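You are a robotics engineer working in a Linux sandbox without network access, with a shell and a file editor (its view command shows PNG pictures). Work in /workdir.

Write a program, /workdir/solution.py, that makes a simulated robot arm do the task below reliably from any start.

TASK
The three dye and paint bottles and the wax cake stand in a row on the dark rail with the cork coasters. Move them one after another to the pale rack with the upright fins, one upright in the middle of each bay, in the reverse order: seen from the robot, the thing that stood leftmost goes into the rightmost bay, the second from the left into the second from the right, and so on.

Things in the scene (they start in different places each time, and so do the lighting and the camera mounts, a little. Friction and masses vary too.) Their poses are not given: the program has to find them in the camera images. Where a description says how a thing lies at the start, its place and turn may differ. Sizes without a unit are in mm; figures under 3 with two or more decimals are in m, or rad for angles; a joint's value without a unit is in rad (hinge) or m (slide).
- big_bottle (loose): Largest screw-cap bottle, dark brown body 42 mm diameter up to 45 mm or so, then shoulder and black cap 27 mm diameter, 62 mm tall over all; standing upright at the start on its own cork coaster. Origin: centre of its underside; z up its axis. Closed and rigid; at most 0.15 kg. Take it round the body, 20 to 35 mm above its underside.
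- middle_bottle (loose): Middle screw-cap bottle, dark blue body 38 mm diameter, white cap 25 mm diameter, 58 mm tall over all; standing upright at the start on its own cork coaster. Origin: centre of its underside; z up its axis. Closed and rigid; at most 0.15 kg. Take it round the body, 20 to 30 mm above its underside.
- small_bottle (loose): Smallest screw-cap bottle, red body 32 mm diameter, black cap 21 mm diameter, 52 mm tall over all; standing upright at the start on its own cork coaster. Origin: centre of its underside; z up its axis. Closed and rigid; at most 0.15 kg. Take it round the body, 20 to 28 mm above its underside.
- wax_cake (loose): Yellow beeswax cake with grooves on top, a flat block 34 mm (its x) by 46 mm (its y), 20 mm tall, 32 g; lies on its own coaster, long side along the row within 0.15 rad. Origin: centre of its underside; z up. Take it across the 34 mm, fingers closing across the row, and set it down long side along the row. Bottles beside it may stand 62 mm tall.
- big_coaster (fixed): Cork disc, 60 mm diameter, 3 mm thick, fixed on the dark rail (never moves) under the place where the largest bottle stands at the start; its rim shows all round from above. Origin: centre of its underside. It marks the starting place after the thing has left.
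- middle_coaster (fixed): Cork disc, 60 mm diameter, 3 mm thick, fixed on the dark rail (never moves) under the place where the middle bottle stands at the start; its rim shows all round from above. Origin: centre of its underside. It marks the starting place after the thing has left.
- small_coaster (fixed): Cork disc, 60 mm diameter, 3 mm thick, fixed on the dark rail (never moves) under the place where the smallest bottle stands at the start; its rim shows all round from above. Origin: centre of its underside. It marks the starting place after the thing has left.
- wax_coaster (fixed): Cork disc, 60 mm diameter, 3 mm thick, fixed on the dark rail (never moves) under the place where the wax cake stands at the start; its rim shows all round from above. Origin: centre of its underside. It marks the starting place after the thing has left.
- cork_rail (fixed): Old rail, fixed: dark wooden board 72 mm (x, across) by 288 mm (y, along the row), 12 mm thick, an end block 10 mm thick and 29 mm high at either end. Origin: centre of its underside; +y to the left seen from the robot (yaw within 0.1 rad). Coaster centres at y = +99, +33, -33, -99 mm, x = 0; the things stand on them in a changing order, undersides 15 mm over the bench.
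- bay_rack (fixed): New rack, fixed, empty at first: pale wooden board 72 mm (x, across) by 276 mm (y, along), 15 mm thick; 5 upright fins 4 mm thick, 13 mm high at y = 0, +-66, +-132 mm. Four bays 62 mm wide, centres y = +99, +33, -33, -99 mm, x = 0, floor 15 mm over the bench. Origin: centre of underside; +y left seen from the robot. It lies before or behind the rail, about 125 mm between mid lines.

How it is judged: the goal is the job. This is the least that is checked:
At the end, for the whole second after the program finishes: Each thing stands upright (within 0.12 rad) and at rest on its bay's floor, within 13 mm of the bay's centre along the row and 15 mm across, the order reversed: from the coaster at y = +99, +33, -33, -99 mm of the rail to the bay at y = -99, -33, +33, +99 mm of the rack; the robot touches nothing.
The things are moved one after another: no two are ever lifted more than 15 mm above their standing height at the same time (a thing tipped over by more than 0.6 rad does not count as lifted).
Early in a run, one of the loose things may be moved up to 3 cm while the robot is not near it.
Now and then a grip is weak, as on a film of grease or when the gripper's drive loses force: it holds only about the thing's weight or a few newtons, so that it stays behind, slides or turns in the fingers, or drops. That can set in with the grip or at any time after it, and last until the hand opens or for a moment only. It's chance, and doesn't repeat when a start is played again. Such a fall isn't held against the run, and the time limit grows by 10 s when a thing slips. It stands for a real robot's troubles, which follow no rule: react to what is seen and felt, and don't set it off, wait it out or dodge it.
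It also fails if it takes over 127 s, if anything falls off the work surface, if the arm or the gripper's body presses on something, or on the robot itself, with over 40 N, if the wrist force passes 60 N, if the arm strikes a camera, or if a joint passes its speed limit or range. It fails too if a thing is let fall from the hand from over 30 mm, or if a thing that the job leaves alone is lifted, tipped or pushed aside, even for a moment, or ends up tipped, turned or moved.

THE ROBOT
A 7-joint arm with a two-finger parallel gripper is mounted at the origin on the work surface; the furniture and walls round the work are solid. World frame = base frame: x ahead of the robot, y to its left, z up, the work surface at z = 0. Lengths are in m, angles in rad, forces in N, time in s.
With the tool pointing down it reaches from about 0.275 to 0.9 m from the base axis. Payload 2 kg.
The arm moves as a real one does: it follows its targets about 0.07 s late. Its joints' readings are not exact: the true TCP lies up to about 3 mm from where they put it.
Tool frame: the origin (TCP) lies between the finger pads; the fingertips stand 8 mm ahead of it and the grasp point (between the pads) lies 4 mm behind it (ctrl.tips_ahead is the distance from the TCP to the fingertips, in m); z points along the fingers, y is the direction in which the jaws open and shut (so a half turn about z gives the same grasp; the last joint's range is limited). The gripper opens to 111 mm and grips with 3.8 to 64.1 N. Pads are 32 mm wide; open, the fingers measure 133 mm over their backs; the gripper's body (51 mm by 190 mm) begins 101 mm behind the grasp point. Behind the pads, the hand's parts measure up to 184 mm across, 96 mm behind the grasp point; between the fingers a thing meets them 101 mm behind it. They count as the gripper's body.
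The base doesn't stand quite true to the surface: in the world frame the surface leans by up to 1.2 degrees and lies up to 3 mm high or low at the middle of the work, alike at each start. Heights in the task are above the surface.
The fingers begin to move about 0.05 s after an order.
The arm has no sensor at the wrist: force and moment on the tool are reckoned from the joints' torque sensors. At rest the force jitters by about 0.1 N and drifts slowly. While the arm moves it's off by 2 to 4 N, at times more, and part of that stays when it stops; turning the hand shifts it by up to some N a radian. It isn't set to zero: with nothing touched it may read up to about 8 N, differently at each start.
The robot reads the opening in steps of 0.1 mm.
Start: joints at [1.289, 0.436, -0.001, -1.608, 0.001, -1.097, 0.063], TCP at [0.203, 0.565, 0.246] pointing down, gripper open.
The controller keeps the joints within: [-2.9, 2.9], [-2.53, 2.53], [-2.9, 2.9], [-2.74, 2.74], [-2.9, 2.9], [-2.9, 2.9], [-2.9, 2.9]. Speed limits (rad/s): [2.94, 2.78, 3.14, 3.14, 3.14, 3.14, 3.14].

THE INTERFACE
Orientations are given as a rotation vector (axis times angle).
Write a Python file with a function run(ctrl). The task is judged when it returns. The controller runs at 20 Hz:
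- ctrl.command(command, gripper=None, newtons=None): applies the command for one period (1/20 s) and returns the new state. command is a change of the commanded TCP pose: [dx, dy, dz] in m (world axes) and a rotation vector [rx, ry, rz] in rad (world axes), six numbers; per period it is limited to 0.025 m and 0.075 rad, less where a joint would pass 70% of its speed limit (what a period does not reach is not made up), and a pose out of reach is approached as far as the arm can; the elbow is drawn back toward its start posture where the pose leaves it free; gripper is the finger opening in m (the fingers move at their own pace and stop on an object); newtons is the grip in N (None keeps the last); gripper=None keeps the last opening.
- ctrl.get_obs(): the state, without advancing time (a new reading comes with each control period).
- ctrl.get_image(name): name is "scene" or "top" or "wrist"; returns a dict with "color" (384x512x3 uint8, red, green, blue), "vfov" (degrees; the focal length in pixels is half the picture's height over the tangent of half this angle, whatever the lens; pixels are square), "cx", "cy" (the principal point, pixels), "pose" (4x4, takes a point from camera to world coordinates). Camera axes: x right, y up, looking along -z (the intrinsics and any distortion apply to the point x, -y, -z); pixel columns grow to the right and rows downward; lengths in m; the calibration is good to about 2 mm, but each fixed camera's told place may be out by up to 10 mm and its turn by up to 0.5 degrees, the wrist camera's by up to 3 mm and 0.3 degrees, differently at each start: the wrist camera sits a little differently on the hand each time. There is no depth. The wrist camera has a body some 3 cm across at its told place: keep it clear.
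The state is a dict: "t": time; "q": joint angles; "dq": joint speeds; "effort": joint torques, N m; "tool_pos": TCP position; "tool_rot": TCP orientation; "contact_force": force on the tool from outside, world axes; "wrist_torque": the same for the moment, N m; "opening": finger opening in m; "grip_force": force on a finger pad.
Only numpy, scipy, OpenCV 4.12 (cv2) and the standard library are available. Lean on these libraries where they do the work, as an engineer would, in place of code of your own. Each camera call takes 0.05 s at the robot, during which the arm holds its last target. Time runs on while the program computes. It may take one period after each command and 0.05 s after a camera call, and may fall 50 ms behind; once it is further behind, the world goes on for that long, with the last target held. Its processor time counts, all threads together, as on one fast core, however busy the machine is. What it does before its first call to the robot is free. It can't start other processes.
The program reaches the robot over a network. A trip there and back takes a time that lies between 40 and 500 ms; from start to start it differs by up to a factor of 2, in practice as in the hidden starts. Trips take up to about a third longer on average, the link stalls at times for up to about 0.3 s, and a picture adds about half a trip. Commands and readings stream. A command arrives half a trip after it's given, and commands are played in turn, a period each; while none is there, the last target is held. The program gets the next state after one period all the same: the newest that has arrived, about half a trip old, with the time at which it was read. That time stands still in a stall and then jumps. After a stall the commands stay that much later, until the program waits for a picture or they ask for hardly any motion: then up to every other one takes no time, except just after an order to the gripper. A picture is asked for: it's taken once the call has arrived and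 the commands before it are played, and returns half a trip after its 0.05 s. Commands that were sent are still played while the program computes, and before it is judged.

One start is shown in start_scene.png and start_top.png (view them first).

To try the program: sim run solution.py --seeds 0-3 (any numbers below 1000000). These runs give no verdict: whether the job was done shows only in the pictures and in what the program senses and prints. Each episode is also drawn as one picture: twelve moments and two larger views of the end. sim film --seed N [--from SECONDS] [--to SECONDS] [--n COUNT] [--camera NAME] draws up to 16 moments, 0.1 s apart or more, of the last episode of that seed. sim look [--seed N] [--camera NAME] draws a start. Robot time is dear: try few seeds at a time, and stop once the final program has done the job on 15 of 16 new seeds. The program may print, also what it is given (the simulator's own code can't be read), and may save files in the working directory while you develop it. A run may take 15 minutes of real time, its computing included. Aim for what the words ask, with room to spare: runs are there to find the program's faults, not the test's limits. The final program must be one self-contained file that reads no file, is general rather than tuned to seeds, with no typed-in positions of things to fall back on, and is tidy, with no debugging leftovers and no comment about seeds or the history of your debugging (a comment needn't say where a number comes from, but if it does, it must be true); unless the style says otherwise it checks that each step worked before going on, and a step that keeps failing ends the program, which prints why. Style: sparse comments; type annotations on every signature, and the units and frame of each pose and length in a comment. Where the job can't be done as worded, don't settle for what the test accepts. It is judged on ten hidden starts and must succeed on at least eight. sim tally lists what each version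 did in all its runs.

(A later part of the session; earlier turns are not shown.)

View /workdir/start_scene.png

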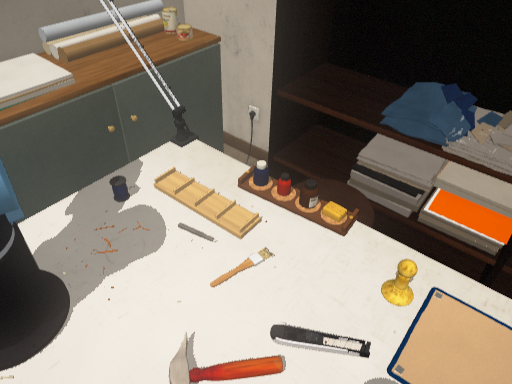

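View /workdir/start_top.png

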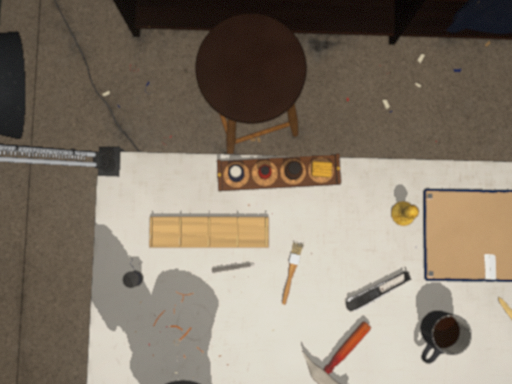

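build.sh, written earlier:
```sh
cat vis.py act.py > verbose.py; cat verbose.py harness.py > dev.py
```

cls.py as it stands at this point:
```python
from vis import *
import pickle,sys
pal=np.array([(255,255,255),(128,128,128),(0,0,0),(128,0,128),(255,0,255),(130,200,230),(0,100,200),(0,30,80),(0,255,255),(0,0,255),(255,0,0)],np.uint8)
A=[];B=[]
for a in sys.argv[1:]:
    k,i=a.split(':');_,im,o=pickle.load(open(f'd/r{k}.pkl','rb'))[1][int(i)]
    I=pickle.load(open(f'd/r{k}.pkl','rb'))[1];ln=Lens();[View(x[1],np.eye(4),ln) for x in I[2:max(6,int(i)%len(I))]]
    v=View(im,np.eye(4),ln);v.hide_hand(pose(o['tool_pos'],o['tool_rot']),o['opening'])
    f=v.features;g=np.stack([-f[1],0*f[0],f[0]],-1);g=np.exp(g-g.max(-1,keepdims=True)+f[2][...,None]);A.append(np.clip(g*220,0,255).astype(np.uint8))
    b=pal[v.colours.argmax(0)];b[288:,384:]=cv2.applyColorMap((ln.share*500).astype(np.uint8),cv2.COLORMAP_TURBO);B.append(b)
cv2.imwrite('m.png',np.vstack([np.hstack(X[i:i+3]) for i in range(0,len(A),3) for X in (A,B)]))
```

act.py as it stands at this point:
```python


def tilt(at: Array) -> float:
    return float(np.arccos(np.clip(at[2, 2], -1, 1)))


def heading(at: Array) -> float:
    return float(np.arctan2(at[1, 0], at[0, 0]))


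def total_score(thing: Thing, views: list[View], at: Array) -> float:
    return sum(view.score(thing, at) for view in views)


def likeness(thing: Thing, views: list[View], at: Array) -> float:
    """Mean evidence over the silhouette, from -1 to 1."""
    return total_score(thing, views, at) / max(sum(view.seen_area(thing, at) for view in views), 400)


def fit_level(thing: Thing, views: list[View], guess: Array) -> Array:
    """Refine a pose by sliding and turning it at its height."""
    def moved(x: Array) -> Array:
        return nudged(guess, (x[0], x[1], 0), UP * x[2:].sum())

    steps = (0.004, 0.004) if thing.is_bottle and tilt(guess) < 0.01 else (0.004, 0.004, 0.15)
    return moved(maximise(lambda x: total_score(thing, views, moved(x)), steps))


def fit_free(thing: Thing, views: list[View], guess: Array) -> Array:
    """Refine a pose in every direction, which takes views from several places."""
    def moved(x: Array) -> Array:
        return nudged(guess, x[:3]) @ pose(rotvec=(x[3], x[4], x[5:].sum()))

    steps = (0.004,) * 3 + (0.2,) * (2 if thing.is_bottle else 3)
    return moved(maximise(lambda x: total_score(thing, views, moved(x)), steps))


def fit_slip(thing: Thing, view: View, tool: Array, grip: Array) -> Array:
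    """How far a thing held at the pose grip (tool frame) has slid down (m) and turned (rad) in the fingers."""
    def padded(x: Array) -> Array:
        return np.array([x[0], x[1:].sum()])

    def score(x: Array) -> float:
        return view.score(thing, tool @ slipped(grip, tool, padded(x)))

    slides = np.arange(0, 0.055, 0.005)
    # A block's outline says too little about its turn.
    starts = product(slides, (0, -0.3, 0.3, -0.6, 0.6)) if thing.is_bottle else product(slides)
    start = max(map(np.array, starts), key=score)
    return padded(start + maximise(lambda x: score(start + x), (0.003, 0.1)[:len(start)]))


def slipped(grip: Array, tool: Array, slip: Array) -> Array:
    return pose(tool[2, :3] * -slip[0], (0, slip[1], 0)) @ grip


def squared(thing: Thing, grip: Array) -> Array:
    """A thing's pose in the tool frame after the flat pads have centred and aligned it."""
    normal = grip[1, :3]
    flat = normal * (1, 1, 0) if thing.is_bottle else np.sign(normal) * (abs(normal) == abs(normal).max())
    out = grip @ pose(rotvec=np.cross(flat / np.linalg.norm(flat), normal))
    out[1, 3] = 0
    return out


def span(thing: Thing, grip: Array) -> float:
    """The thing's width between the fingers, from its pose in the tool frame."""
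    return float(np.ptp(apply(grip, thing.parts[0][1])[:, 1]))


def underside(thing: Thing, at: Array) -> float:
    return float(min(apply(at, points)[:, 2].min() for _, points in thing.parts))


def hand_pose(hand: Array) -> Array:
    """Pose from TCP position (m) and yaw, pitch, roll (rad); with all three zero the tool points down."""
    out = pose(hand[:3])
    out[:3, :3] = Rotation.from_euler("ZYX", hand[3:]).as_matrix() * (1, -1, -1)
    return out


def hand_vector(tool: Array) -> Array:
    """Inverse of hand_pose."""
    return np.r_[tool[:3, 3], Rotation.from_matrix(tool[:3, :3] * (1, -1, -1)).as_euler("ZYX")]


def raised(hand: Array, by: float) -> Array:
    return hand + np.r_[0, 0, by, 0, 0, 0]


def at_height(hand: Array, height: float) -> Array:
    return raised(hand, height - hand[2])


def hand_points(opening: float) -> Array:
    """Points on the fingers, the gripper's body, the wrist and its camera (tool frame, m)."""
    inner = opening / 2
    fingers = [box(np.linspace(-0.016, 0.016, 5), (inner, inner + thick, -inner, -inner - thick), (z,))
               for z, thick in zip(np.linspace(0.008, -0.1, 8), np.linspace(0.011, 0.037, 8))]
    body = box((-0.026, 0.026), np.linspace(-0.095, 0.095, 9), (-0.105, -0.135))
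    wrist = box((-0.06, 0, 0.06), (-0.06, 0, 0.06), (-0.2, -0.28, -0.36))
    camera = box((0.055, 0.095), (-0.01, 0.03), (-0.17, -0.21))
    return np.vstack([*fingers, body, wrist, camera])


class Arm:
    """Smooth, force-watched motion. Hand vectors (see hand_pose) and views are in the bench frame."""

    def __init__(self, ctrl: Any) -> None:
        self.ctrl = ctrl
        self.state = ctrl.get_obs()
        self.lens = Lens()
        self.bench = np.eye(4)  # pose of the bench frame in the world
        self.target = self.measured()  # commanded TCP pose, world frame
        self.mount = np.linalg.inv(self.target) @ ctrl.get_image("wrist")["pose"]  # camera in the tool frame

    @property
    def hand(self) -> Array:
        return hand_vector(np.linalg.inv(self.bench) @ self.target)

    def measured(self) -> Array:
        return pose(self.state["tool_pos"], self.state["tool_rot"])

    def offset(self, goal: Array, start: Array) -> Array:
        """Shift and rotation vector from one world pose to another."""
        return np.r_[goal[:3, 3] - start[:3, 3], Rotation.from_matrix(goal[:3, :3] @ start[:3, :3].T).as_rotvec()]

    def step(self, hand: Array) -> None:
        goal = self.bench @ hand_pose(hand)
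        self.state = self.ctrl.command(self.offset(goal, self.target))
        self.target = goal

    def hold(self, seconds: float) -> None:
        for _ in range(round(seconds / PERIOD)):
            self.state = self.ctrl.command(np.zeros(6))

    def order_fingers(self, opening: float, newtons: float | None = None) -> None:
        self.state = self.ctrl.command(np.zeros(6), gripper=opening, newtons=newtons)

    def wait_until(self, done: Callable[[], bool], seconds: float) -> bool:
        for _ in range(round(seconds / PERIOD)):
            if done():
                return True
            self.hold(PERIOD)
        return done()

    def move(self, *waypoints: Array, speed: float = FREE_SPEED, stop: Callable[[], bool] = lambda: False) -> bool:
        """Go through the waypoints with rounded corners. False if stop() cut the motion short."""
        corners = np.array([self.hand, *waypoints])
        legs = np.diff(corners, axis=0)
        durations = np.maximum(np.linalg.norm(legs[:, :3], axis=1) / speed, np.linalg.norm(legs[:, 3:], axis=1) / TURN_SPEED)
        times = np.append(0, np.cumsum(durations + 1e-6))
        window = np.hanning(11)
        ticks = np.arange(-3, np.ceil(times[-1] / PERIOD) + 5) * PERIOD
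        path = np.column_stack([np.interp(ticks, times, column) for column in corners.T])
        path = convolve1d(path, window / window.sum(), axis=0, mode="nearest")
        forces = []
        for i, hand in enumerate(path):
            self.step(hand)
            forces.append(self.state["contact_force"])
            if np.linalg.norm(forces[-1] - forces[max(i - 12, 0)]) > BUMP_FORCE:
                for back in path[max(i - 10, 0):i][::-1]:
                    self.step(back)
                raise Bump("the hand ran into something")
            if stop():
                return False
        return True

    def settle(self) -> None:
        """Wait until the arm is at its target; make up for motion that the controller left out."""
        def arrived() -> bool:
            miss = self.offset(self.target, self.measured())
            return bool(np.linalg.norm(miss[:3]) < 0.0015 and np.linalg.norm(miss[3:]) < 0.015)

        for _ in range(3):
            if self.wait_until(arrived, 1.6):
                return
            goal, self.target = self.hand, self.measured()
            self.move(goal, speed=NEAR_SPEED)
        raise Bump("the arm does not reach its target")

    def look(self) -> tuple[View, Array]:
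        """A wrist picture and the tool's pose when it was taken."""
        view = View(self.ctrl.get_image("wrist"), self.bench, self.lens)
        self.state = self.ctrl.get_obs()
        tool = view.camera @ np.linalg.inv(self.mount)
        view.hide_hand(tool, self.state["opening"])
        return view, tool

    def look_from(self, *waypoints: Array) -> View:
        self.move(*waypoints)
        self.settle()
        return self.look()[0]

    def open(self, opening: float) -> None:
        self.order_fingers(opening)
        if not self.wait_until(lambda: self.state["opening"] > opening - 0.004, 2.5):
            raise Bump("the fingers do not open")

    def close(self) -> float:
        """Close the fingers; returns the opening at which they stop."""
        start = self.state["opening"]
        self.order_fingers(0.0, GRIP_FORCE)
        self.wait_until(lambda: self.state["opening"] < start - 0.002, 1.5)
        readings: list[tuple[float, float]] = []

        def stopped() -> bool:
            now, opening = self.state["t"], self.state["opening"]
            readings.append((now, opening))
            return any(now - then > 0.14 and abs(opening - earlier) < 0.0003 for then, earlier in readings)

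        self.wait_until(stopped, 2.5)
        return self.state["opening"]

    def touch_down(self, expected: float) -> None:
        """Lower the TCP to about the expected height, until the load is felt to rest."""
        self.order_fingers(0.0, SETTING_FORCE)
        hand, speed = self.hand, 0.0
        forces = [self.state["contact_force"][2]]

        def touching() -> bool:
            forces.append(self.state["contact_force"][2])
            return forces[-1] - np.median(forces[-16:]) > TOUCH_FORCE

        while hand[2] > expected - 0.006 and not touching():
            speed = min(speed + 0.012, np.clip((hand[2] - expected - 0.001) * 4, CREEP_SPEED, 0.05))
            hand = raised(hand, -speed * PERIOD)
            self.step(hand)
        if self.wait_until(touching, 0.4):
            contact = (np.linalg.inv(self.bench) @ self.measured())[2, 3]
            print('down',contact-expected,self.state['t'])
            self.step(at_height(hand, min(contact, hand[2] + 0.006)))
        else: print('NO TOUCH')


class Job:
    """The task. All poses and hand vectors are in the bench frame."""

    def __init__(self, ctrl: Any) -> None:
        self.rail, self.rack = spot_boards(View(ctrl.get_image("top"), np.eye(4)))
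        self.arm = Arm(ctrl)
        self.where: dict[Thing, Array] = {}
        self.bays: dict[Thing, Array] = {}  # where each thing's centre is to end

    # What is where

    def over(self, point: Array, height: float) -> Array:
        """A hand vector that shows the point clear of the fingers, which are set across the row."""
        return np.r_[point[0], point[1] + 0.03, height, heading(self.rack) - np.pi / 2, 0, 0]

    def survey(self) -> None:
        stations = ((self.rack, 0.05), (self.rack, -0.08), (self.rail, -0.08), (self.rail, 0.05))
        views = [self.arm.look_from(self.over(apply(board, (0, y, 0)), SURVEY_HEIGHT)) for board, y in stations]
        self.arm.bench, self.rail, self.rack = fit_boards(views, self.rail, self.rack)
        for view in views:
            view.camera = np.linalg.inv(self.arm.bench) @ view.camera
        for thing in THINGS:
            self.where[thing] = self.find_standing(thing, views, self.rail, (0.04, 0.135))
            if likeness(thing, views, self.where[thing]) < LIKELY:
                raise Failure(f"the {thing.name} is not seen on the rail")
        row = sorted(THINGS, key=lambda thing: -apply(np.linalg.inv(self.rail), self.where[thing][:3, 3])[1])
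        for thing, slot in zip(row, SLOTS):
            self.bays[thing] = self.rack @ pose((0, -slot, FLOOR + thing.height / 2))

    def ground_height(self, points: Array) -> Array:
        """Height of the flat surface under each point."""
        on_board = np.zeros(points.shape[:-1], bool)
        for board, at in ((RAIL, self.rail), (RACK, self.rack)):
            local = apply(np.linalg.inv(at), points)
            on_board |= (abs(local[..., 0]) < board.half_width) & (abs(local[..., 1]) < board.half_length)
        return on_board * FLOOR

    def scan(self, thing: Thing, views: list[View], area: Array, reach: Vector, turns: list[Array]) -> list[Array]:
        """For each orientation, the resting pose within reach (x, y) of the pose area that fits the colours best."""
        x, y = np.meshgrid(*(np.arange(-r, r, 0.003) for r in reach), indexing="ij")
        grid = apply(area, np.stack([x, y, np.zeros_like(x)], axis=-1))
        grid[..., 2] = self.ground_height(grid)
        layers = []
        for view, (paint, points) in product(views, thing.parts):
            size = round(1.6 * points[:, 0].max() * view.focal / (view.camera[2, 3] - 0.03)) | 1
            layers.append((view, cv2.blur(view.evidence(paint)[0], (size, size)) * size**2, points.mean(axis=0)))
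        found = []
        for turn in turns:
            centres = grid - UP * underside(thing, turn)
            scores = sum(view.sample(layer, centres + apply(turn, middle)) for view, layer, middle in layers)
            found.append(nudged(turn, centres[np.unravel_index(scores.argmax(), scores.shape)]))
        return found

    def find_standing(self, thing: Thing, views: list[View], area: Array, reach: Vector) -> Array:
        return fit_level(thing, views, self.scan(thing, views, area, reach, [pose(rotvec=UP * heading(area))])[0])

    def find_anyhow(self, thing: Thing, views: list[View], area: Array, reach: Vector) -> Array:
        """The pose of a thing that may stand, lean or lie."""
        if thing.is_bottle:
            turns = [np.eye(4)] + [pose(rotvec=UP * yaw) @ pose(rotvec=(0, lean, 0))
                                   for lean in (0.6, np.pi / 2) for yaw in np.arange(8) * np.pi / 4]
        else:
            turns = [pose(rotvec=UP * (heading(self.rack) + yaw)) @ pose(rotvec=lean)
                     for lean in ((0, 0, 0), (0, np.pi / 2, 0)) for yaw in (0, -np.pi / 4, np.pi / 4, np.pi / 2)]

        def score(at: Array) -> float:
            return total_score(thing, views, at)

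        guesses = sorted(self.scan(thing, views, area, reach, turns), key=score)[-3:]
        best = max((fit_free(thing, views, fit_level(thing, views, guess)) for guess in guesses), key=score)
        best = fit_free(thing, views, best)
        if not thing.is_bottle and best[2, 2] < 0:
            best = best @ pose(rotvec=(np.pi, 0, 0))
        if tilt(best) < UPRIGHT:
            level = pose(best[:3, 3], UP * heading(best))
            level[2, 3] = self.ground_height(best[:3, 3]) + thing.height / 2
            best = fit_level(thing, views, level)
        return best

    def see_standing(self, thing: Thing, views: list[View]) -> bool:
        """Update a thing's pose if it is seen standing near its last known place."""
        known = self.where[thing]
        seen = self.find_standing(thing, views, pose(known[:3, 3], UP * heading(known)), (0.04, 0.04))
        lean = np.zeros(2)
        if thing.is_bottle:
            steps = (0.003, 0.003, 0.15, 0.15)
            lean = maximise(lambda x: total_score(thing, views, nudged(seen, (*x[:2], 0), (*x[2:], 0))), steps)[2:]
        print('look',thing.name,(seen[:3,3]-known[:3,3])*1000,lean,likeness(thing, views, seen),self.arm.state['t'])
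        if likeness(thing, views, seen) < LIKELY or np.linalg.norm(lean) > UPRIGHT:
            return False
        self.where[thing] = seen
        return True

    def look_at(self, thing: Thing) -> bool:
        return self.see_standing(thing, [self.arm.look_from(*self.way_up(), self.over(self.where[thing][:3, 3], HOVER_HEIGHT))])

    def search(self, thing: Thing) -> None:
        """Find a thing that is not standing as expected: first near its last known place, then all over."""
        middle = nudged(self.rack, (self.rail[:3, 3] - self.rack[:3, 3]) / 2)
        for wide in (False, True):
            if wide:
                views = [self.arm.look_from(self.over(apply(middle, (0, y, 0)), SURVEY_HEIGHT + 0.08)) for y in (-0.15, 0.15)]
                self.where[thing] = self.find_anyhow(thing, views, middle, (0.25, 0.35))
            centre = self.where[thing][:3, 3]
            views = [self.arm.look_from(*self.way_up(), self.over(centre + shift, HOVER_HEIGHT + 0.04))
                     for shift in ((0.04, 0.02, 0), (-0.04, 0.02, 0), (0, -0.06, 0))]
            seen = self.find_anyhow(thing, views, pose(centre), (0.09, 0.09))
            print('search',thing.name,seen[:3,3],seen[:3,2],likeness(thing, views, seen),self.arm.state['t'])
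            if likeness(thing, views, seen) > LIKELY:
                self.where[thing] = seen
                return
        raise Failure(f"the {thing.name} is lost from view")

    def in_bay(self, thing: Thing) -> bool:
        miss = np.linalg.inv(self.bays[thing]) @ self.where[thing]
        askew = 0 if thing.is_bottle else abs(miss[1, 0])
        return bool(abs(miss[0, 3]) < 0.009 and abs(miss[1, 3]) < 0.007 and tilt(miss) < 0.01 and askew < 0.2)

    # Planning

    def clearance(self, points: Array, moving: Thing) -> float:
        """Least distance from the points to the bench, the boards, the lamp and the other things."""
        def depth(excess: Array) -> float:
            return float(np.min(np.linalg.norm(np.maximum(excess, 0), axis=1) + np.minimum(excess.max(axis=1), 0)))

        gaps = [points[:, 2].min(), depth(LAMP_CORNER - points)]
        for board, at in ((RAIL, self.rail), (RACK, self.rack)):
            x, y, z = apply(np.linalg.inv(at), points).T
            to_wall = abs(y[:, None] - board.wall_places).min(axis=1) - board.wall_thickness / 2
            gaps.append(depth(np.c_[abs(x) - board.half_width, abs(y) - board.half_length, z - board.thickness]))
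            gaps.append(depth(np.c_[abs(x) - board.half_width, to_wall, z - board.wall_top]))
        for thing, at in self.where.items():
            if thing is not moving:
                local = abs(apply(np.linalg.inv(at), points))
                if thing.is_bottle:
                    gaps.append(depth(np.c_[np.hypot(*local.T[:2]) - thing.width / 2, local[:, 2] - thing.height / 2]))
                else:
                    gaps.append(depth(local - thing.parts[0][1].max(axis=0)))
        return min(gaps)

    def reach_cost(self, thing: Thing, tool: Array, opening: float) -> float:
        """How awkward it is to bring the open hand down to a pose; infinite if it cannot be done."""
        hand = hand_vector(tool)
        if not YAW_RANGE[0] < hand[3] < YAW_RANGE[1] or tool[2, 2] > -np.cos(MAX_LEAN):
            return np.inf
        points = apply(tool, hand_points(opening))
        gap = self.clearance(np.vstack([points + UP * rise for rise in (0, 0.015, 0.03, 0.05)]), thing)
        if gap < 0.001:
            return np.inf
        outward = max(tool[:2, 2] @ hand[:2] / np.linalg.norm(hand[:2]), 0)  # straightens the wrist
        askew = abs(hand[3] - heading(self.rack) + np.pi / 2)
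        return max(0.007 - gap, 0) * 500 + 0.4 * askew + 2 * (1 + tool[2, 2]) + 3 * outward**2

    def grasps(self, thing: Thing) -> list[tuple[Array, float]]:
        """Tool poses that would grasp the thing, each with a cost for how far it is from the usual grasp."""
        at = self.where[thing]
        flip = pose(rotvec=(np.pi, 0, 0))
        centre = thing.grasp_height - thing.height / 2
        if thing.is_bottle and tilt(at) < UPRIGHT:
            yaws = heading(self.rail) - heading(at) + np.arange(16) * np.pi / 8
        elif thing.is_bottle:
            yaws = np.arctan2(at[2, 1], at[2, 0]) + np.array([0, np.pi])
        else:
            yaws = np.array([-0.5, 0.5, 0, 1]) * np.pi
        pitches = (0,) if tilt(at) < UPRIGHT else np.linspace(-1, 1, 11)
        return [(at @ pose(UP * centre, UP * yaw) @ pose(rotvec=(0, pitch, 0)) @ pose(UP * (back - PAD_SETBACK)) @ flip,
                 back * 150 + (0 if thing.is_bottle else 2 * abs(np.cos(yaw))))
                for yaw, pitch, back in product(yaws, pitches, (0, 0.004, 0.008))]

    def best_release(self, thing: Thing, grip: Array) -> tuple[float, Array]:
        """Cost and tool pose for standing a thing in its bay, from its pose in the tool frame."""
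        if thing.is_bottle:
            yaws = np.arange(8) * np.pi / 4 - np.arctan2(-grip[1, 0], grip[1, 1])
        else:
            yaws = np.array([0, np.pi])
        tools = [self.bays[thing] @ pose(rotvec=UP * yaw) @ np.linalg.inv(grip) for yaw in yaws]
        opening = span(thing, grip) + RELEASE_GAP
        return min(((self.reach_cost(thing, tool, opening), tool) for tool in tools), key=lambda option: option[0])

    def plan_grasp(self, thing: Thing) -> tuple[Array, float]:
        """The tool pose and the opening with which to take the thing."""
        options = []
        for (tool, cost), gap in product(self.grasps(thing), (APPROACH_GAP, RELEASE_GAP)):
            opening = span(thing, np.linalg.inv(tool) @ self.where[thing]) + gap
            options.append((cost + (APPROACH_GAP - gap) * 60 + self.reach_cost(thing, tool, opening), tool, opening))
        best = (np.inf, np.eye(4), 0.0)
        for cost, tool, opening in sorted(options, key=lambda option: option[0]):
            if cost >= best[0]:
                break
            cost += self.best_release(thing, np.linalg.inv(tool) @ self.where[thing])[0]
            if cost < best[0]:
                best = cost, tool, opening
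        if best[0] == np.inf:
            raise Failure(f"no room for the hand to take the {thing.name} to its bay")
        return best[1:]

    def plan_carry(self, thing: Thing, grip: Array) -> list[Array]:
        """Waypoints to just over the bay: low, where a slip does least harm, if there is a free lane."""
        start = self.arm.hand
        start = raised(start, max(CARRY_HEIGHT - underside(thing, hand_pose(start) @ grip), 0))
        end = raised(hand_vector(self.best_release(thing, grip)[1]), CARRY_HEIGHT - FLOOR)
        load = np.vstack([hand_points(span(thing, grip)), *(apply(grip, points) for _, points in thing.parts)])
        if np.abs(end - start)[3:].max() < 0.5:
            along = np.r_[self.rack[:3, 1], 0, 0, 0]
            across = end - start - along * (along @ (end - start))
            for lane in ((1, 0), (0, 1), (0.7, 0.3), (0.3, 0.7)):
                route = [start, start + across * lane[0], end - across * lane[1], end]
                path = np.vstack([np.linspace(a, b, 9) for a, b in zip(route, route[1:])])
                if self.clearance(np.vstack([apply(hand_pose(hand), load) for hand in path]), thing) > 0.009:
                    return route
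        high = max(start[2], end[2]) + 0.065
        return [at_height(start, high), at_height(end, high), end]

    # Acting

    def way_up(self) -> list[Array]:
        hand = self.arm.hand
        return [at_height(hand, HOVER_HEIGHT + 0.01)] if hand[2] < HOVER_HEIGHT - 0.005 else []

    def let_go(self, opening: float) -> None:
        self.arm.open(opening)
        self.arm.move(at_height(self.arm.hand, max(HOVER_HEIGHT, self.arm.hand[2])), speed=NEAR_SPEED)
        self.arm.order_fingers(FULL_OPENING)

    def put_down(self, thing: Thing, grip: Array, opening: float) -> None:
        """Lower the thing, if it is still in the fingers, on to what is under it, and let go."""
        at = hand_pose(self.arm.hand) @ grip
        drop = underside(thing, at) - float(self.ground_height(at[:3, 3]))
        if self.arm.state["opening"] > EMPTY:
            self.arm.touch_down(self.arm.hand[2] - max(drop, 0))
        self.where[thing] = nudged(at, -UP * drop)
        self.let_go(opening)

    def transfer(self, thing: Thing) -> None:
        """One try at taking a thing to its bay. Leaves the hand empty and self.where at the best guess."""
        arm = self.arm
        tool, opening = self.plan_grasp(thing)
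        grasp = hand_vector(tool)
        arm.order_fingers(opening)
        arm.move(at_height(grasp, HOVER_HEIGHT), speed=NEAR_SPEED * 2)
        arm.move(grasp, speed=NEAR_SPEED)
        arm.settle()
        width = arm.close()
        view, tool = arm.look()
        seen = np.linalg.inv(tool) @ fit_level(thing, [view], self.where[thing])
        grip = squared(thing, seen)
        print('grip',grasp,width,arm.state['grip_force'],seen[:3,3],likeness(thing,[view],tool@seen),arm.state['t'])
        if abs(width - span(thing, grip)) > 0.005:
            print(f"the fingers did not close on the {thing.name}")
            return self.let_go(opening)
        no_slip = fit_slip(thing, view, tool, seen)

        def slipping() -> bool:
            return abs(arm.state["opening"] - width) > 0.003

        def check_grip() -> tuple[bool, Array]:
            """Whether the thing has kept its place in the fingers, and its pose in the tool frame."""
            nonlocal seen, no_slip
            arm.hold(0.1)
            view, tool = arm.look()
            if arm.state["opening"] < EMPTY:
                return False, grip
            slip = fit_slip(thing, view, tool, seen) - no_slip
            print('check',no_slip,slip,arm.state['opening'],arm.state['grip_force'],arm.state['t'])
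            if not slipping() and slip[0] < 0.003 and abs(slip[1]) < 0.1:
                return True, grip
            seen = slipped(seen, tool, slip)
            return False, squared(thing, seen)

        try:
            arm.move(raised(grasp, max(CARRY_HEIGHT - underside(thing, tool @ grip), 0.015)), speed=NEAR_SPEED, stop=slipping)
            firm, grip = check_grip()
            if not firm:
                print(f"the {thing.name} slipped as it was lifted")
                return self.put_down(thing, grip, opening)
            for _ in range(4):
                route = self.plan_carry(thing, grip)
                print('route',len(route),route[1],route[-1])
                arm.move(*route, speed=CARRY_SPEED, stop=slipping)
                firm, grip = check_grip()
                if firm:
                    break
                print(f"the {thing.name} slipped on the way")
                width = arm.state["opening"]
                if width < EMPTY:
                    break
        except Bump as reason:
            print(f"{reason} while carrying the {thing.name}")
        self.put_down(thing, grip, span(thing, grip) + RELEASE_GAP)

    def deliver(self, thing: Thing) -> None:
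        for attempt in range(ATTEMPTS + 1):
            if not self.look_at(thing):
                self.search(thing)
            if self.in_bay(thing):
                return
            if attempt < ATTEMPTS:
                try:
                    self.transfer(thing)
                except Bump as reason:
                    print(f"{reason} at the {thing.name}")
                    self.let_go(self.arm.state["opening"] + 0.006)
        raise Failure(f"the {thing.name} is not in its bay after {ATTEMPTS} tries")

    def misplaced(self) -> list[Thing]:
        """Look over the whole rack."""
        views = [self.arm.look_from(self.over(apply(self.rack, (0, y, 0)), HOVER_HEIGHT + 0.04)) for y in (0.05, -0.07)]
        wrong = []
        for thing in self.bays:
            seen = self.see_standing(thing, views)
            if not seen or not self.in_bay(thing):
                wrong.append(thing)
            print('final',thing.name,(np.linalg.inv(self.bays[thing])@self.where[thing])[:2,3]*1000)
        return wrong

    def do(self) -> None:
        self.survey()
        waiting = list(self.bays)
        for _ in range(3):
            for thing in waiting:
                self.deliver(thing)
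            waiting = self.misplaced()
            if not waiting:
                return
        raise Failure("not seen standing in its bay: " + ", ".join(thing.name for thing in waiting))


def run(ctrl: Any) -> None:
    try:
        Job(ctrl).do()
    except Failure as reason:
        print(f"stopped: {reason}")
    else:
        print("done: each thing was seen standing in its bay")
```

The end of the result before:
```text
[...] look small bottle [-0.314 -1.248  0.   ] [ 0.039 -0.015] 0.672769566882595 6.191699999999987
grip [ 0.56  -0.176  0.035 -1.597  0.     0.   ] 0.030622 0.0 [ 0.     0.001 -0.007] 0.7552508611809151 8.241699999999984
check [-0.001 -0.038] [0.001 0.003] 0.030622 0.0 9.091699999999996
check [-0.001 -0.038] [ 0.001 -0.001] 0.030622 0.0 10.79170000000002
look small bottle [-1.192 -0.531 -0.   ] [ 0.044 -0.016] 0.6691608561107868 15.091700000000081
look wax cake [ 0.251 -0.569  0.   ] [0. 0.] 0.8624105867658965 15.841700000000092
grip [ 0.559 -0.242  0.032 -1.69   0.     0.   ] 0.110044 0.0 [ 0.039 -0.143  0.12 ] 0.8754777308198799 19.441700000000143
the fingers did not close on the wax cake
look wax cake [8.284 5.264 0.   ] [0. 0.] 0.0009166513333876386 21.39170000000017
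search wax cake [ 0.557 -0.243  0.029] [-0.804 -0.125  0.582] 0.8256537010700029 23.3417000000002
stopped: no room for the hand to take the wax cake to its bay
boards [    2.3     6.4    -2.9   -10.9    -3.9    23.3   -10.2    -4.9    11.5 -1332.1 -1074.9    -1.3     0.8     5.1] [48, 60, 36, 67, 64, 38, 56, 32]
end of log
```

```bash
cd /workdir; python3 - <<'E'
import pickle,numpy as np
np.set_printoptions(precision=1,suppress=True,linewidth=250)
for k,t0 in ((91991,31),(14663,38),(14663,16)):
    log,ims=pickle.load(open(f'd/r{k}.pkl','rb'))
    for i,l in enumerate(log):
        if l[2]==6.0 and round(l[3]['t'])==t0:
            print(np.array([[x[3]['grip_force'],x[3]['opening']*1000,x[3]['tool_pos'][2]*1000,x[3]['t']] for x in log[i:i+34]]).T)
E
python3 - <<'E'
s=open('/workdir/act.py').read()
i=s.index('    def find_anyhow');j=s.index('    def see_standing')
s=s[:i]+'''    def find_anyhow(self, thing: Thing, views: list[View], area: Array, reach: Vector) -> Array:
        """The pose of a thing that may stand, lean or lie."""
        yaws = [pose(rotvec=UP * (heading(self.rack) + yaw)) for yaw in np.arange(8) * np.pi / 4]
        if thing.is_bottle:
            turns = [np.eye(4)] + [yaw @ pose(rotvec=(0, lean, 0)) for lean in (0.6, np.pi / 2) for yaw in yaws]
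        else:
            turns = yaws[:4]

        def score(at: Array) -> float:
            return total_score(thing, views, at)

        guesses = sorted(self.scan(thing, views, area, reach, turns), key=score)[-4:]
        best = max((fit_free(thing, views, fit_level(thing, views, guess)) for guess in guesses), key=score)
        best = fit_free(thing, views, best)
        level = pose(best[:3, 3], UP * heading(best))
        level[2, 3] = self.ground_height(best[:3, 3]) + thing.height / 2
        level = fit_level(thing, views, level)
        return level if score(level) > 0.96 * score(best) else best

'''+s[j:]
i=s.index('    def best_release');j=s.index('    def plan_carry')
s=s[:i]+'''    def best_release(self, thing: Thing, grip: Array, goal: Array) -> tuple[float, Array]:
        """Cost and tool pose for standing a thing at the goal pose, from its pose in the tool frame."""
        if thing.is_bottle:
            yaws = np.arange(8) * np.pi / 4 - np.arctan2(-grip[1, 0], grip[1, 1])
        else:
            yaws = np.array([0, np.pi])
        tools = [goal @ pose(rotvec=UP * yaw) @ np.linalg.inv(grip) for yaw in yaws]
        opening = span(thing, grip) + RELEASE_GAP
        return min(((self.reach_cost(thing, tool, opening), tool) for tool in tools), key=lambda option: option[0])

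    def plan_transfer(self, thing: Thing) -> tuple[Array, float, Array]:
        """The tool pose and opening with which to take the thing, and the pose at which to leave it:
        its bay or, if no grasp fits between the fins, a free coaster from which to take it afresh."""
        options = []
        for (tool, cost), gap in product(self.grasps(thing), (APPROACH_GAP, RELEASE_GAP)):
            opening = span(thing, np.linalg.inv(tool) @ self.where[thing]) + gap
            options.append((cost + (APPROACH_GAP - gap) * 60 + self.reach_cost(thing, tool, opening), tool, opening))
        options.sort(key=lambda option: option[0])
        coasters = [self.rail @ pose((0, slot, FLOOR + thing.height / 2)) for slot in SLOTS]
        free = [at for at in coasters if self.clearance(apply(at, box((0,), (0,), (0.01,))), thing) > 0.012]
        for goal in [self.bays[thing], *free]:
            best_cost, best = np.inf, None
            for cost, tool, opening in options:
                if cost < best_cost:
                    cost += self.best_release(thing, np.linalg.inv(tool) @ self.where[thing], goal)[0]
                    if cost < best_cost:
                        best_cost, best = cost, (tool, opening, goal)
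            if best:
                return best
        raise Failure(f"no room for the hand to take the {thing.name}")

'''+s[j:]
s=s.replace("def plan_carry(self, thing: Thing, grip: Array)","def plan_carry(self, thing: Thing, grip: Array, goal: Array)").replace("self.best_release(thing, grip)[1]","self.best_release(thing, grip, goal)[1]").replace("Waypoints to just over the bay","Waypoints to just over the goal")
s=s.replace("tool, opening = self.plan_grasp(thing)","tool, opening, goal = self.plan_transfer(thing)")
s=s.replace('''        pitches = (0,) if tilt(at) < UPRIGHT else np.linspace(-1, 1, 11)
''','''        level = tilt(at) < UPRIGHT
        pitches = (0,) if level or not thing.is_bottle else np.linspace(-1, 1, 11)
        backs = (0, 0.004, 0.008) if level else (0, 0.004, 0.008, 0.012, 0.016)[:5 if thing.is_bottle else 3]
''').replace("product(yaws, pitches, (0, 0.004, 0.008))","product(yaws, pitches, backs)")
i=s.index('        try:\n            arm.move(raised(grasp');j=s.index('    def deliver')
s=s[:i]+'''        def carry(route: list[Array], speed: float) -> bool:
            try:
                return arm.move(*route, speed=speed, stop=slipping)
            except Bump as reason:
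                print(f"{reason} while carrying the {thing.name}")
                return False

        lifted = carry([raised(grasp, max(CARRY_HEIGHT - underside(thing, tool @ grip), 0.015))], NEAR_SPEED)
        firm, grip = check_grip()
        if not (lifted and firm):
            print(f"the {thing.name} did not come up with the hand")
            return self.put_down(thing, grip, opening)
        for _ in range(3):
            route=self.plan_carry(thing, grip, goal)
            print('route',len(route),route[1],route[-1])
            arrived = carry(route, CARRY_SPEED)
            firm, grip = check_grip()
            width = arm.state["opening"]
            if not firm:
                print(f"the {thing.name} slipped on the way")
            if width < EMPTY or arrived and tilt(hand_pose(arm.hand) @ grip) < 0.1:
                break
        self.put_down(thing, grip, span(thing, grip) + RELEASE_GAP)

'''+s[j:]
open('/workdir/act.py','w').write(s)
E
sh build.sh; sim run dev.py --seeds 9,16,19,20,23,25,28,29 > o; grep -v -e '^    route' -e '^    grip' -e '^    look' -e picture o
```

```text
[[25.  25.  25.  25.  25.   6.   6.   6.   6.   6.2  6.   6.   6.   6.   6.   6.   6.   6.   6.   6.   6.   6.   6.   6.1  6.1  6.1  6.1  6.   6.   0.   0.   0.   0.   0. ]
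 [40.9 40.9 40.9 40.9 40.9 41.2 41.2 41.2 41.2 41.2 41.1 41.1 41.1 41.1 41.1 41.1 41.1 41.1 41.1 41.1 41.1 41.2 41.2 41.2 41.2 41.2 41.2 41.2 41.2 44.5 53.7 55.9 57.3 57.8]
 [67.9 67.9 67.9 67.9 67.8 67.8 67.8 67.7 66.9 65.9 63.5 61.3 58.9 55.  52.3 49.8 47.7 46.2 45.1 44.3 43.8 43.5 43.3 43.1 42.9 42.6 42.3 41.9 41.9 42.5 42.9 43.  43.  43. ]
 [30.8 30.8 30.9 30.9 31.  31.  31.1 31.1 31.2 31.2 31.3 31.3 31.4 31.4 31.5 31.5 31.6 31.6 31.7 31.7 31.8 31.8 31.9 31.9 32.  32.  32.1 32.1 32.1 32.2 32.3 32.3 32.4 32.4]]
[[25.  25.   6.   6.   6.   6.   6.   6.   6.   6.   6.   6.   6.   6.   6.   6.   6.   6.   6.   6.   6.1  6.1  6.   6.1  0.   0.   0.   0.   0.   0.   0.   0.   0.   0. ]
 [36.8 36.8 37.2 37.2 37.2 37.2 37.1 37.1 37.1 37.1 37.1 37.1 37.1 37.1 37.1 37.1 37.1 37.1 37.1 37.1 37.2 37.2 37.2 37.2 38.3 43.4 51.4 53.1 53.7 53.9 53.9 53.9 54.  54. ]
 [65.2 65.1 65.1 65.1 65.1 64.6 63.6 61.9 60.  57.4 54.5 51.7 48.6 46.6 45.  43.  42.1 41.5 41.  40.5 40.3 40.2 40.  39.9 40.  40.  40.  40.  40.  40.1 40.1 40.1 40.3 41.1]
 [38.3 38.4 38.4 38.5 38.5 38.6 38.6 38.7 38.7 38.8 38.8 38.9 38.9 39.  39.  39.1 39.1 39.2 39.2 39.3 39.3 39.4 39.4 39.5 39.5 39.5 39.6 39.7 39.7 39.8 39.8 39.9 39.9 40. ]]
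[[25.  25.   6.   6.   6.   6.   6.   6.   6.   6.   6.   6.   6.   6.   6.   6.   6.   6.   6.   6.   6.   6.   6.   6.   6.   6.   6.   6.   6.   6.   6.   6.   6.   6. ]
 [40.5 40.5 40.9 40.9 40.9 40.9 40.9 40.9 40.9 40.9 40.9 40.9 40.9 40.9 40.9 40.9 40.9 40.9 40.9 40.9 40.9 40.9 40.9 40.9 40.9 40.9 40.9 40.9 40.9 40.9 40.9 40.9 40.9 40.9]
 [65.2 65.2 65.2 65.2 65.3 65.2 64.9 63.5 61.7 58.9 56.2 52.  49.6 46.7 44.8 43.6 42.5 41.8 41.4 41.  40.7 40.4 40.  39.6 39.1 38.6 38.1 37.8 37.3 36.8 36.5 36.1 35.7 35.6]
 [16.1 16.1 16.2 16.2 16.3 16.4 16.4 16.4 16.5 16.5 16.6 16.6 16.7 16.8 16.8 16.8 16.9 16.9 17.  17.1 17.1 17.1 17.2 17.2 17.3 17.4 17.4 17.4 17.5 17.6 17.6 17.6 17.7 17.7]]
seed 9: ran (68.73 s, 1.48 s of it while the program computed)
  peaks (forces smoothed over 0.04 s; joint_speed as a share of its limit): {'wrist_N': 13.85, 'joint_speed': 0.3}
  printed:
    boards [    2.2     6.8    -3.2   -10.9    -3.9    23.5   -10.2    -4.8    11.9 -1327.9 -1048.2    -1.3     0.9     4.6] [48, 60, 34, 67, 64, 38, 56, 32]
    check [-0.0017 -0.0294] [ 0.0003 -0.0041] 0.040626 24.960103961639106 13.8417
    check [-0.0017 -0.0294] [0.0002 0.0035] 0.040626 24.96054817456752 17.1917
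    down -0.003482061813492289 19.1
    check [-0.0005 -0.0221] [ 0.0233 -0.0343] 0.020496 7.848017510692671 27.3417
    the small bottle did not come up with the hand
    down 0.0046866261609140175 27.7
    check [-0.0015 -0.0305] [-0.0001 -0.0042] 0.030744 24.94205450208483 34.15
    check [-0.0015 -0.0305] [-0.0006 -0.007 ] 0.030744 24.94128651800338 36.7
    down -0.0023048882197831133 38.4583
    check [0.0008 0.    ] [0.0001 0.    ] 0.033916 24.896177351474762 46.5
    check [0.0008 0.    ] [0. 0.] 0.033916 24.896354377269745 48.1583
    down -0.0008427383481614398 49.7083
    check [-0.0015 -0.0307] [-0.     -0.0001] 0.036722 24.99637797474861 57.9
    check [-0.0015 -0.0307] [-0.0099 -0.012 ] 0.036722 24.99681567773223 60.25
    down 0.0004901878409940483 61.7083
    final big bottle [-2.2498 -0.8981]
    final small bottle [-1.9986 -0.2802]
    final wax cake [-2.6081 -0.6539]
    final middle bottle [-2.9205  1.2763]
    done: each thing was seen standing in its bay
    dump 76001
seed 16: ran (59.73 s, 1.26 s of it while the program computed)
  peaks (forces smoothed over 0.04 s; joint_speed as a share of its limit): {'wrist_N': 12.4, 'joint_speed': 0.31}
  printed:
    boards [    3.     14.7     9.5     8.3    11.2    14.1     6.8    10.7    -3.6 -1247.6 -1029.7    -0.9    -0.3     7.3] [32, 65, 45, 62, 62, 17, 63, 56]
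    check [-0.0022 -0.0429] [0.001 0.01 ] 0.030622 24.922243953787984 13.3167
    check [-0.0022 -0.0429] [0.0007 0.0017] 0.030622 24.921864941206877 15.2833
    down 0.003574775381132364 16.2833
    check [0.0006 0.    ] [0. 0.] 0.033794 24.964652359485626 23.75
    check [0.0006 0.    ] [-0.0005  0.    ] 0.033794 24.96515929698944 25.5083
    down -0.0020785021796743165 27.2
    check [-0.0005 -0.028 ] [0.0012 0.0132] 0.036722 24.968940541148186 35.0917
    check [-0.0005 -0.028 ] [0.0004 0.0038] 0.036722 24.969265856780112 37.6917
    down -0.0018884830593416044 39.4667
    check [-0.001  -0.0326] [0.0028 0.0266] 0.040382 24.885319356180844 48.225
    check [-0.001  -0.0326] [0.0003 0.0027] 0.040382 24.885752405352832 51.6417
    down -0.0013186781842336737 53.2417
    final small bottle [-0.4611  0.2022]
    final wax cake [-0.4546  0.7159]
    final middle bottle [-1.3268  0.6647]
    final big bottle [-1.2281  1.1097]
    done: each thing was seen standing in its bay
    dump 22441
seed 19: ran (66.83 s, 1.54 s of it while the program computed)
  peaks (forces smoothed over 0.04 s; joint_speed as a share of its limit): {'wrist_N': 12.6, 'joint_speed': 0.3}
  printed:
    boards [    1.9    18.8    -1.7    -4.5    -9.8    -2.8    -5.5   -10.3    -6.7 -1379.5 -1069.     -0.      1.1     5.5] [35, 60, 46, 69, 67, 37, 57, 30]
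    check [0.0014 0.    ] [-0.0014  0.    ] 0.033916 24.978094696998596 15.4
    check [0.0014 0.    ] [-0.0014  0.    ] 0.033916 24.978712499141693 18.05
    down -0.000580339526644845 19.6667
    check [-0.0009 -0.0303] [0.0006 0.0077] 0.036966 24.99574898729537 28.7667
    check [-0.0009 -0.0303] [-0.0003 -0.0014] 0.036966 24.99468814486992 30.6417
    down -0.000676893199171337 32.2417
    check [-0.0023 -0.0404] [0.0005 0.0024] 0.040626 24.968503142990812 41.0083
    check [-0.0023 -0.0404] [0.0004 0.0046] 0.040626 24.96842917313188 43.525
    down -0.0009288756998827655 45.175
    check [-0.0021 -0.0406] [0.0011 0.0128] 0.030987999999999998 24.998693833802577 54.675
    check [-0.0021 -0.0406] [0.0002 0.0019] 0.030987999999999998 24.999043954226963 58.0583
    down -0.0010801007932932302 59.7167
    final wax cake [ 0.8631 -0.5863]
    final middle bottle [ 0.5463 -0.0292]
    final big bottle [-0.1315  0.467 ]
    final small bottle [-0.0069 -0.2219]
    done: each thing was seen standing in its bay
    dump 99130
seed 20: ran (23.56 s, 2.11 s of it while the program computed)
  peaks (forces smoothed over 0.04 s; joint_speed as a share of its limit): {'wrist_N': 3.42, 'joint_speed': 0.32}
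  printed:
    boards [    2.3    13.4     6.6     3.6    12.1     7.1     5.     10.2     1.2 -1378.8 -1041.5    -0.3    -0.1    10.9] [28, 65, 38, 60, 63, 10, 63, 48]
    search small bottle [ 0.566  -0.2631  0.0517] [-0.0036  0.3905  0.9206] 0.09574468131573441 13.4667
    search small bottle [  5.0403  -3.3903 -17.9169] [ 0.6177 -0.7327 -0.2855] 7.078588067459616e-05 21.5667
    stopped: the small bottle is lost from view
    dump 72074
seed 23: ran (59.07 s, 1.46 s of it while the program computed)
  peaks (forces smoothed over 0.04 s; joint_speed as a share of its limit): {'wrist_N': 14.08, 'joint_speed': 0.26}
  printed:
    boards [    3.     18.1   -14.      0.6     7.6    11.     -0.1     8.8    12.  -1201.4 -1067.5    -2.     -0.6     2.4] [44, 65, 49, 64, 61, 52, 61, 51]
    check [0. 0.] [-0.0001  0.    ] 0.033916 24.921517968177795 13.575
    check [0. 0.] [0.0003 0.    ] 0.033916 24.921762943267822 16.2333
    down -0.0006269596987933598 17.7417
    check [-0.0014 -0.0318] [ 0.0001 -0.0013] 0.030866 24.93575129083183 25.5667
    check [-0.0014 -0.0318] [-0.0001 -0.0024] 0.030866 24.935242133979045 27.425
    down -0.0010071396067118793 28.975
    check [-0.0002 -0.0234] [-0.0009 -0.0138] 0.040992 24.998038190451553 36.325
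    check [-0.0002 -0.0234] [-0.0009 -0.0171] 0.040992 24.99857597895243 38.2167
    down -0.0013286023428492957 40.025
    check [-0.0009 -0.0249] [0.     0.0005] 0.0366 24.979837842083725 48.175
    check [-0.0009 -0.0249] [-0.0045  0.0042] 0.0366 24.980337691831664 50.9333
    down -0.0013498601274138725 52.5417
    final wax cake [-1.3742  0.3989]
    final small bottle [-0.9481  0.5271]
    final big bottle [-1.7209  0.3818]
    final middle bottle [-1.7927  0.7335]
    done: each thing was seen standing in its bay
    dump 93833
seed 25: ran (62.57 s, 1.27 s of it while the program computed)
  peaks (forces smoothed over 0.04 s; joint_speed as a share of its limit): {'wrist_N': 13.18, 'joint_speed': 0.26}
  printed:
    boards [    0.3    13.8   -18.     12.6     4.3     2.9    13.5     4.      5.6 -1153.3 -1252.5    -0.8    -0.2     5.5] [44, 63, 50, 66, 63, 57, 58, 42]
    check [-0.001  -0.0223] [ 0.0001 -0.0083] 0.030622 24.985890121461125 14.2583
    check [-0.001  -0.0223] [-0.0003 -0.0153] 0.030622 24.986325970385224 17.0333
    down -0.0021913532571129976 18.7917
    check [-0.0011 -0.0298] [-0.0005 -0.0034] 0.036844 24.99247857032739 27.0417
    check [-0.0011 -0.0298] [-0.0001  0.001 ] 0.036844 24.991583202363465 29.0417
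    down -0.0018676661086424046 30.7583
    check [-0.0021 -0.0303] [-0.0001 -0.0051] 0.04087 24.938976971725424 39.15
    check [-0.0021 -0.0303] [-0.0008 -0.0161] 0.04087 24.938982164127026 41.1833
    down -0.001278868566380549 42.8167
    check [0. 0.] [0. 0.] 0.033916 24.97414469718933 51.0917
    check [0. 0.] [0.0007 0.    ] 0.033916 24.973879158496857 54.0167
    down -0.000737735895938986 55.625
    final small bottle [ 2.0476 -0.6983]
    final middle bottle [ 2.3967 -0.2196]
    final big bottle [1.267  0.2546]
    final wax cake [ 0.9153 -0.0998]
    done: each thing was seen standing in its bay
    dump 69882
seed 28: ran (77.83 s, 1.48 s of it while the program computed)
  peaks (forces smoothed over 0.04 s; joint_speed as a share of its limit): {'wrist_N': 13.03, 'joint_speed': 0.27}
  printed:
    boards [    1.8     4.6    -2.6     5.1   -12.4    -7.9     5.3   -12.1    -3.9 -1128.5 -1385.8    -0.4    -1.4     7. ] [44, 59, 4, 69, 66, 47, 58, 17]
    check [-0.0022 -0.0391] [-0.0001  0.0032] 0.030987999999999998 24.98778320616111 14.4083
    check [-0.0022 -0.0391] [-0.0001 -0.0022] 0.030987999999999998 24.9884462216869 18.1917
    down -0.004260522571346657 20.1917
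    the wax cake did not come up with the hand
    check [0. 0.] [0. 0.] 0.033916 24.994052946567535 35.375
    check [0. 0.] [0.0005 0.    ] 0.033916 24.994141459465027 38.35
    down -0.002634724724823085 40.1583
    check [-0.0013 -0.039 ] [0.0003 0.0032] 0.036722 24.997537261635898 48.375
    check [-0.0013 -0.039 ] [0.0008 0.0074] 0.036722 24.996660505775026 50.7167
    down -0.0010433243494508693 52.3167
    check [-0.0042 -0.057 ] [0.0032 0.0161] 0.040992 24.994734865467763 60.3
    the big bottle did not come up with the hand
    down -0.0024958722811589187 62.0
    check [-0.0033 -0.0528] [0.0009 0.0077] 0.040992 24.99111155235601 68.7
    check [-0.0033 -0.0528] [0.0003 0.0023] 0.040992 24.991359700372307 70.425
    down 0.004704086558377826 71.325
    final small bottle [ 0.4069 -0.6158]
    final wax cake [ 0.0502 -0.1519]
    final middle bottle [-0.4614 -0.4272]
    final big bottle [-0.7784  0.3511]
    done: each thing was seen standing in its bay
    dump 15913
seed 29: ran (61.18 s, 1.4 s of it while the program computed)
  peaks (forces smoothed over 0.04 s; joint_speed as a share of its limit): {'wrist_N': 11.96, 'joint_speed': 0.28}
  printed:
    boards [    0.4     7.4    -6.7     5.      2.5    -0.6     4.2     0.1    -1.  -1195.7 -1177.8    -1.9    -0.6    12.3] [58, 63, 32, 67, 59, 48, 60, 37]
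    check [0. 0.] [0. 0.] 0.033916 24.95228111743927 14.175
    check [0. 0.] [0. 0.] 0.033916 24.950838088989258 17.5167
    down -0.003064280930795301 19.3667
    check [-0.0021 -0.0398] [0.0006 0.0077] 0.040748 24.952387229154738 27.8333
    check [-0.0021 -0.0398] [0.0006 0.0044] 0.040748 24.952546312997583 30.4333
    down 0.00232450591680574 31.6333
    check [-0.0013 -0.0325] [0.0002 0.0011] 0.037087999999999996 25.000749360769987 39.7333
    check [-0.0013 -0.0325] [0.0006 0.0059] 0.037087999999999996 25.00004212372005 41.525
    down -0.0007874582243492037 43.075
    check [-0.0022 -0.0443] [0.0012 0.0198] 0.030622 24.991638019436095 51.0
    check [-0.0022 -0.0443] [0.0004 0.0088] 0.030622 24.991223171490446 53.1333
    down 0.0005136393549569074 54.5417
    final wax cake [ 0.0884 -1.0643]
    final big bottle [-0.0201 -0.2391]
    final middle bottle [-0.9244  0.1212]
    final small bottle [-1.3884  0.853 ]
    done: each thing was seen standing in its bay
    dump 99203
8 run
```

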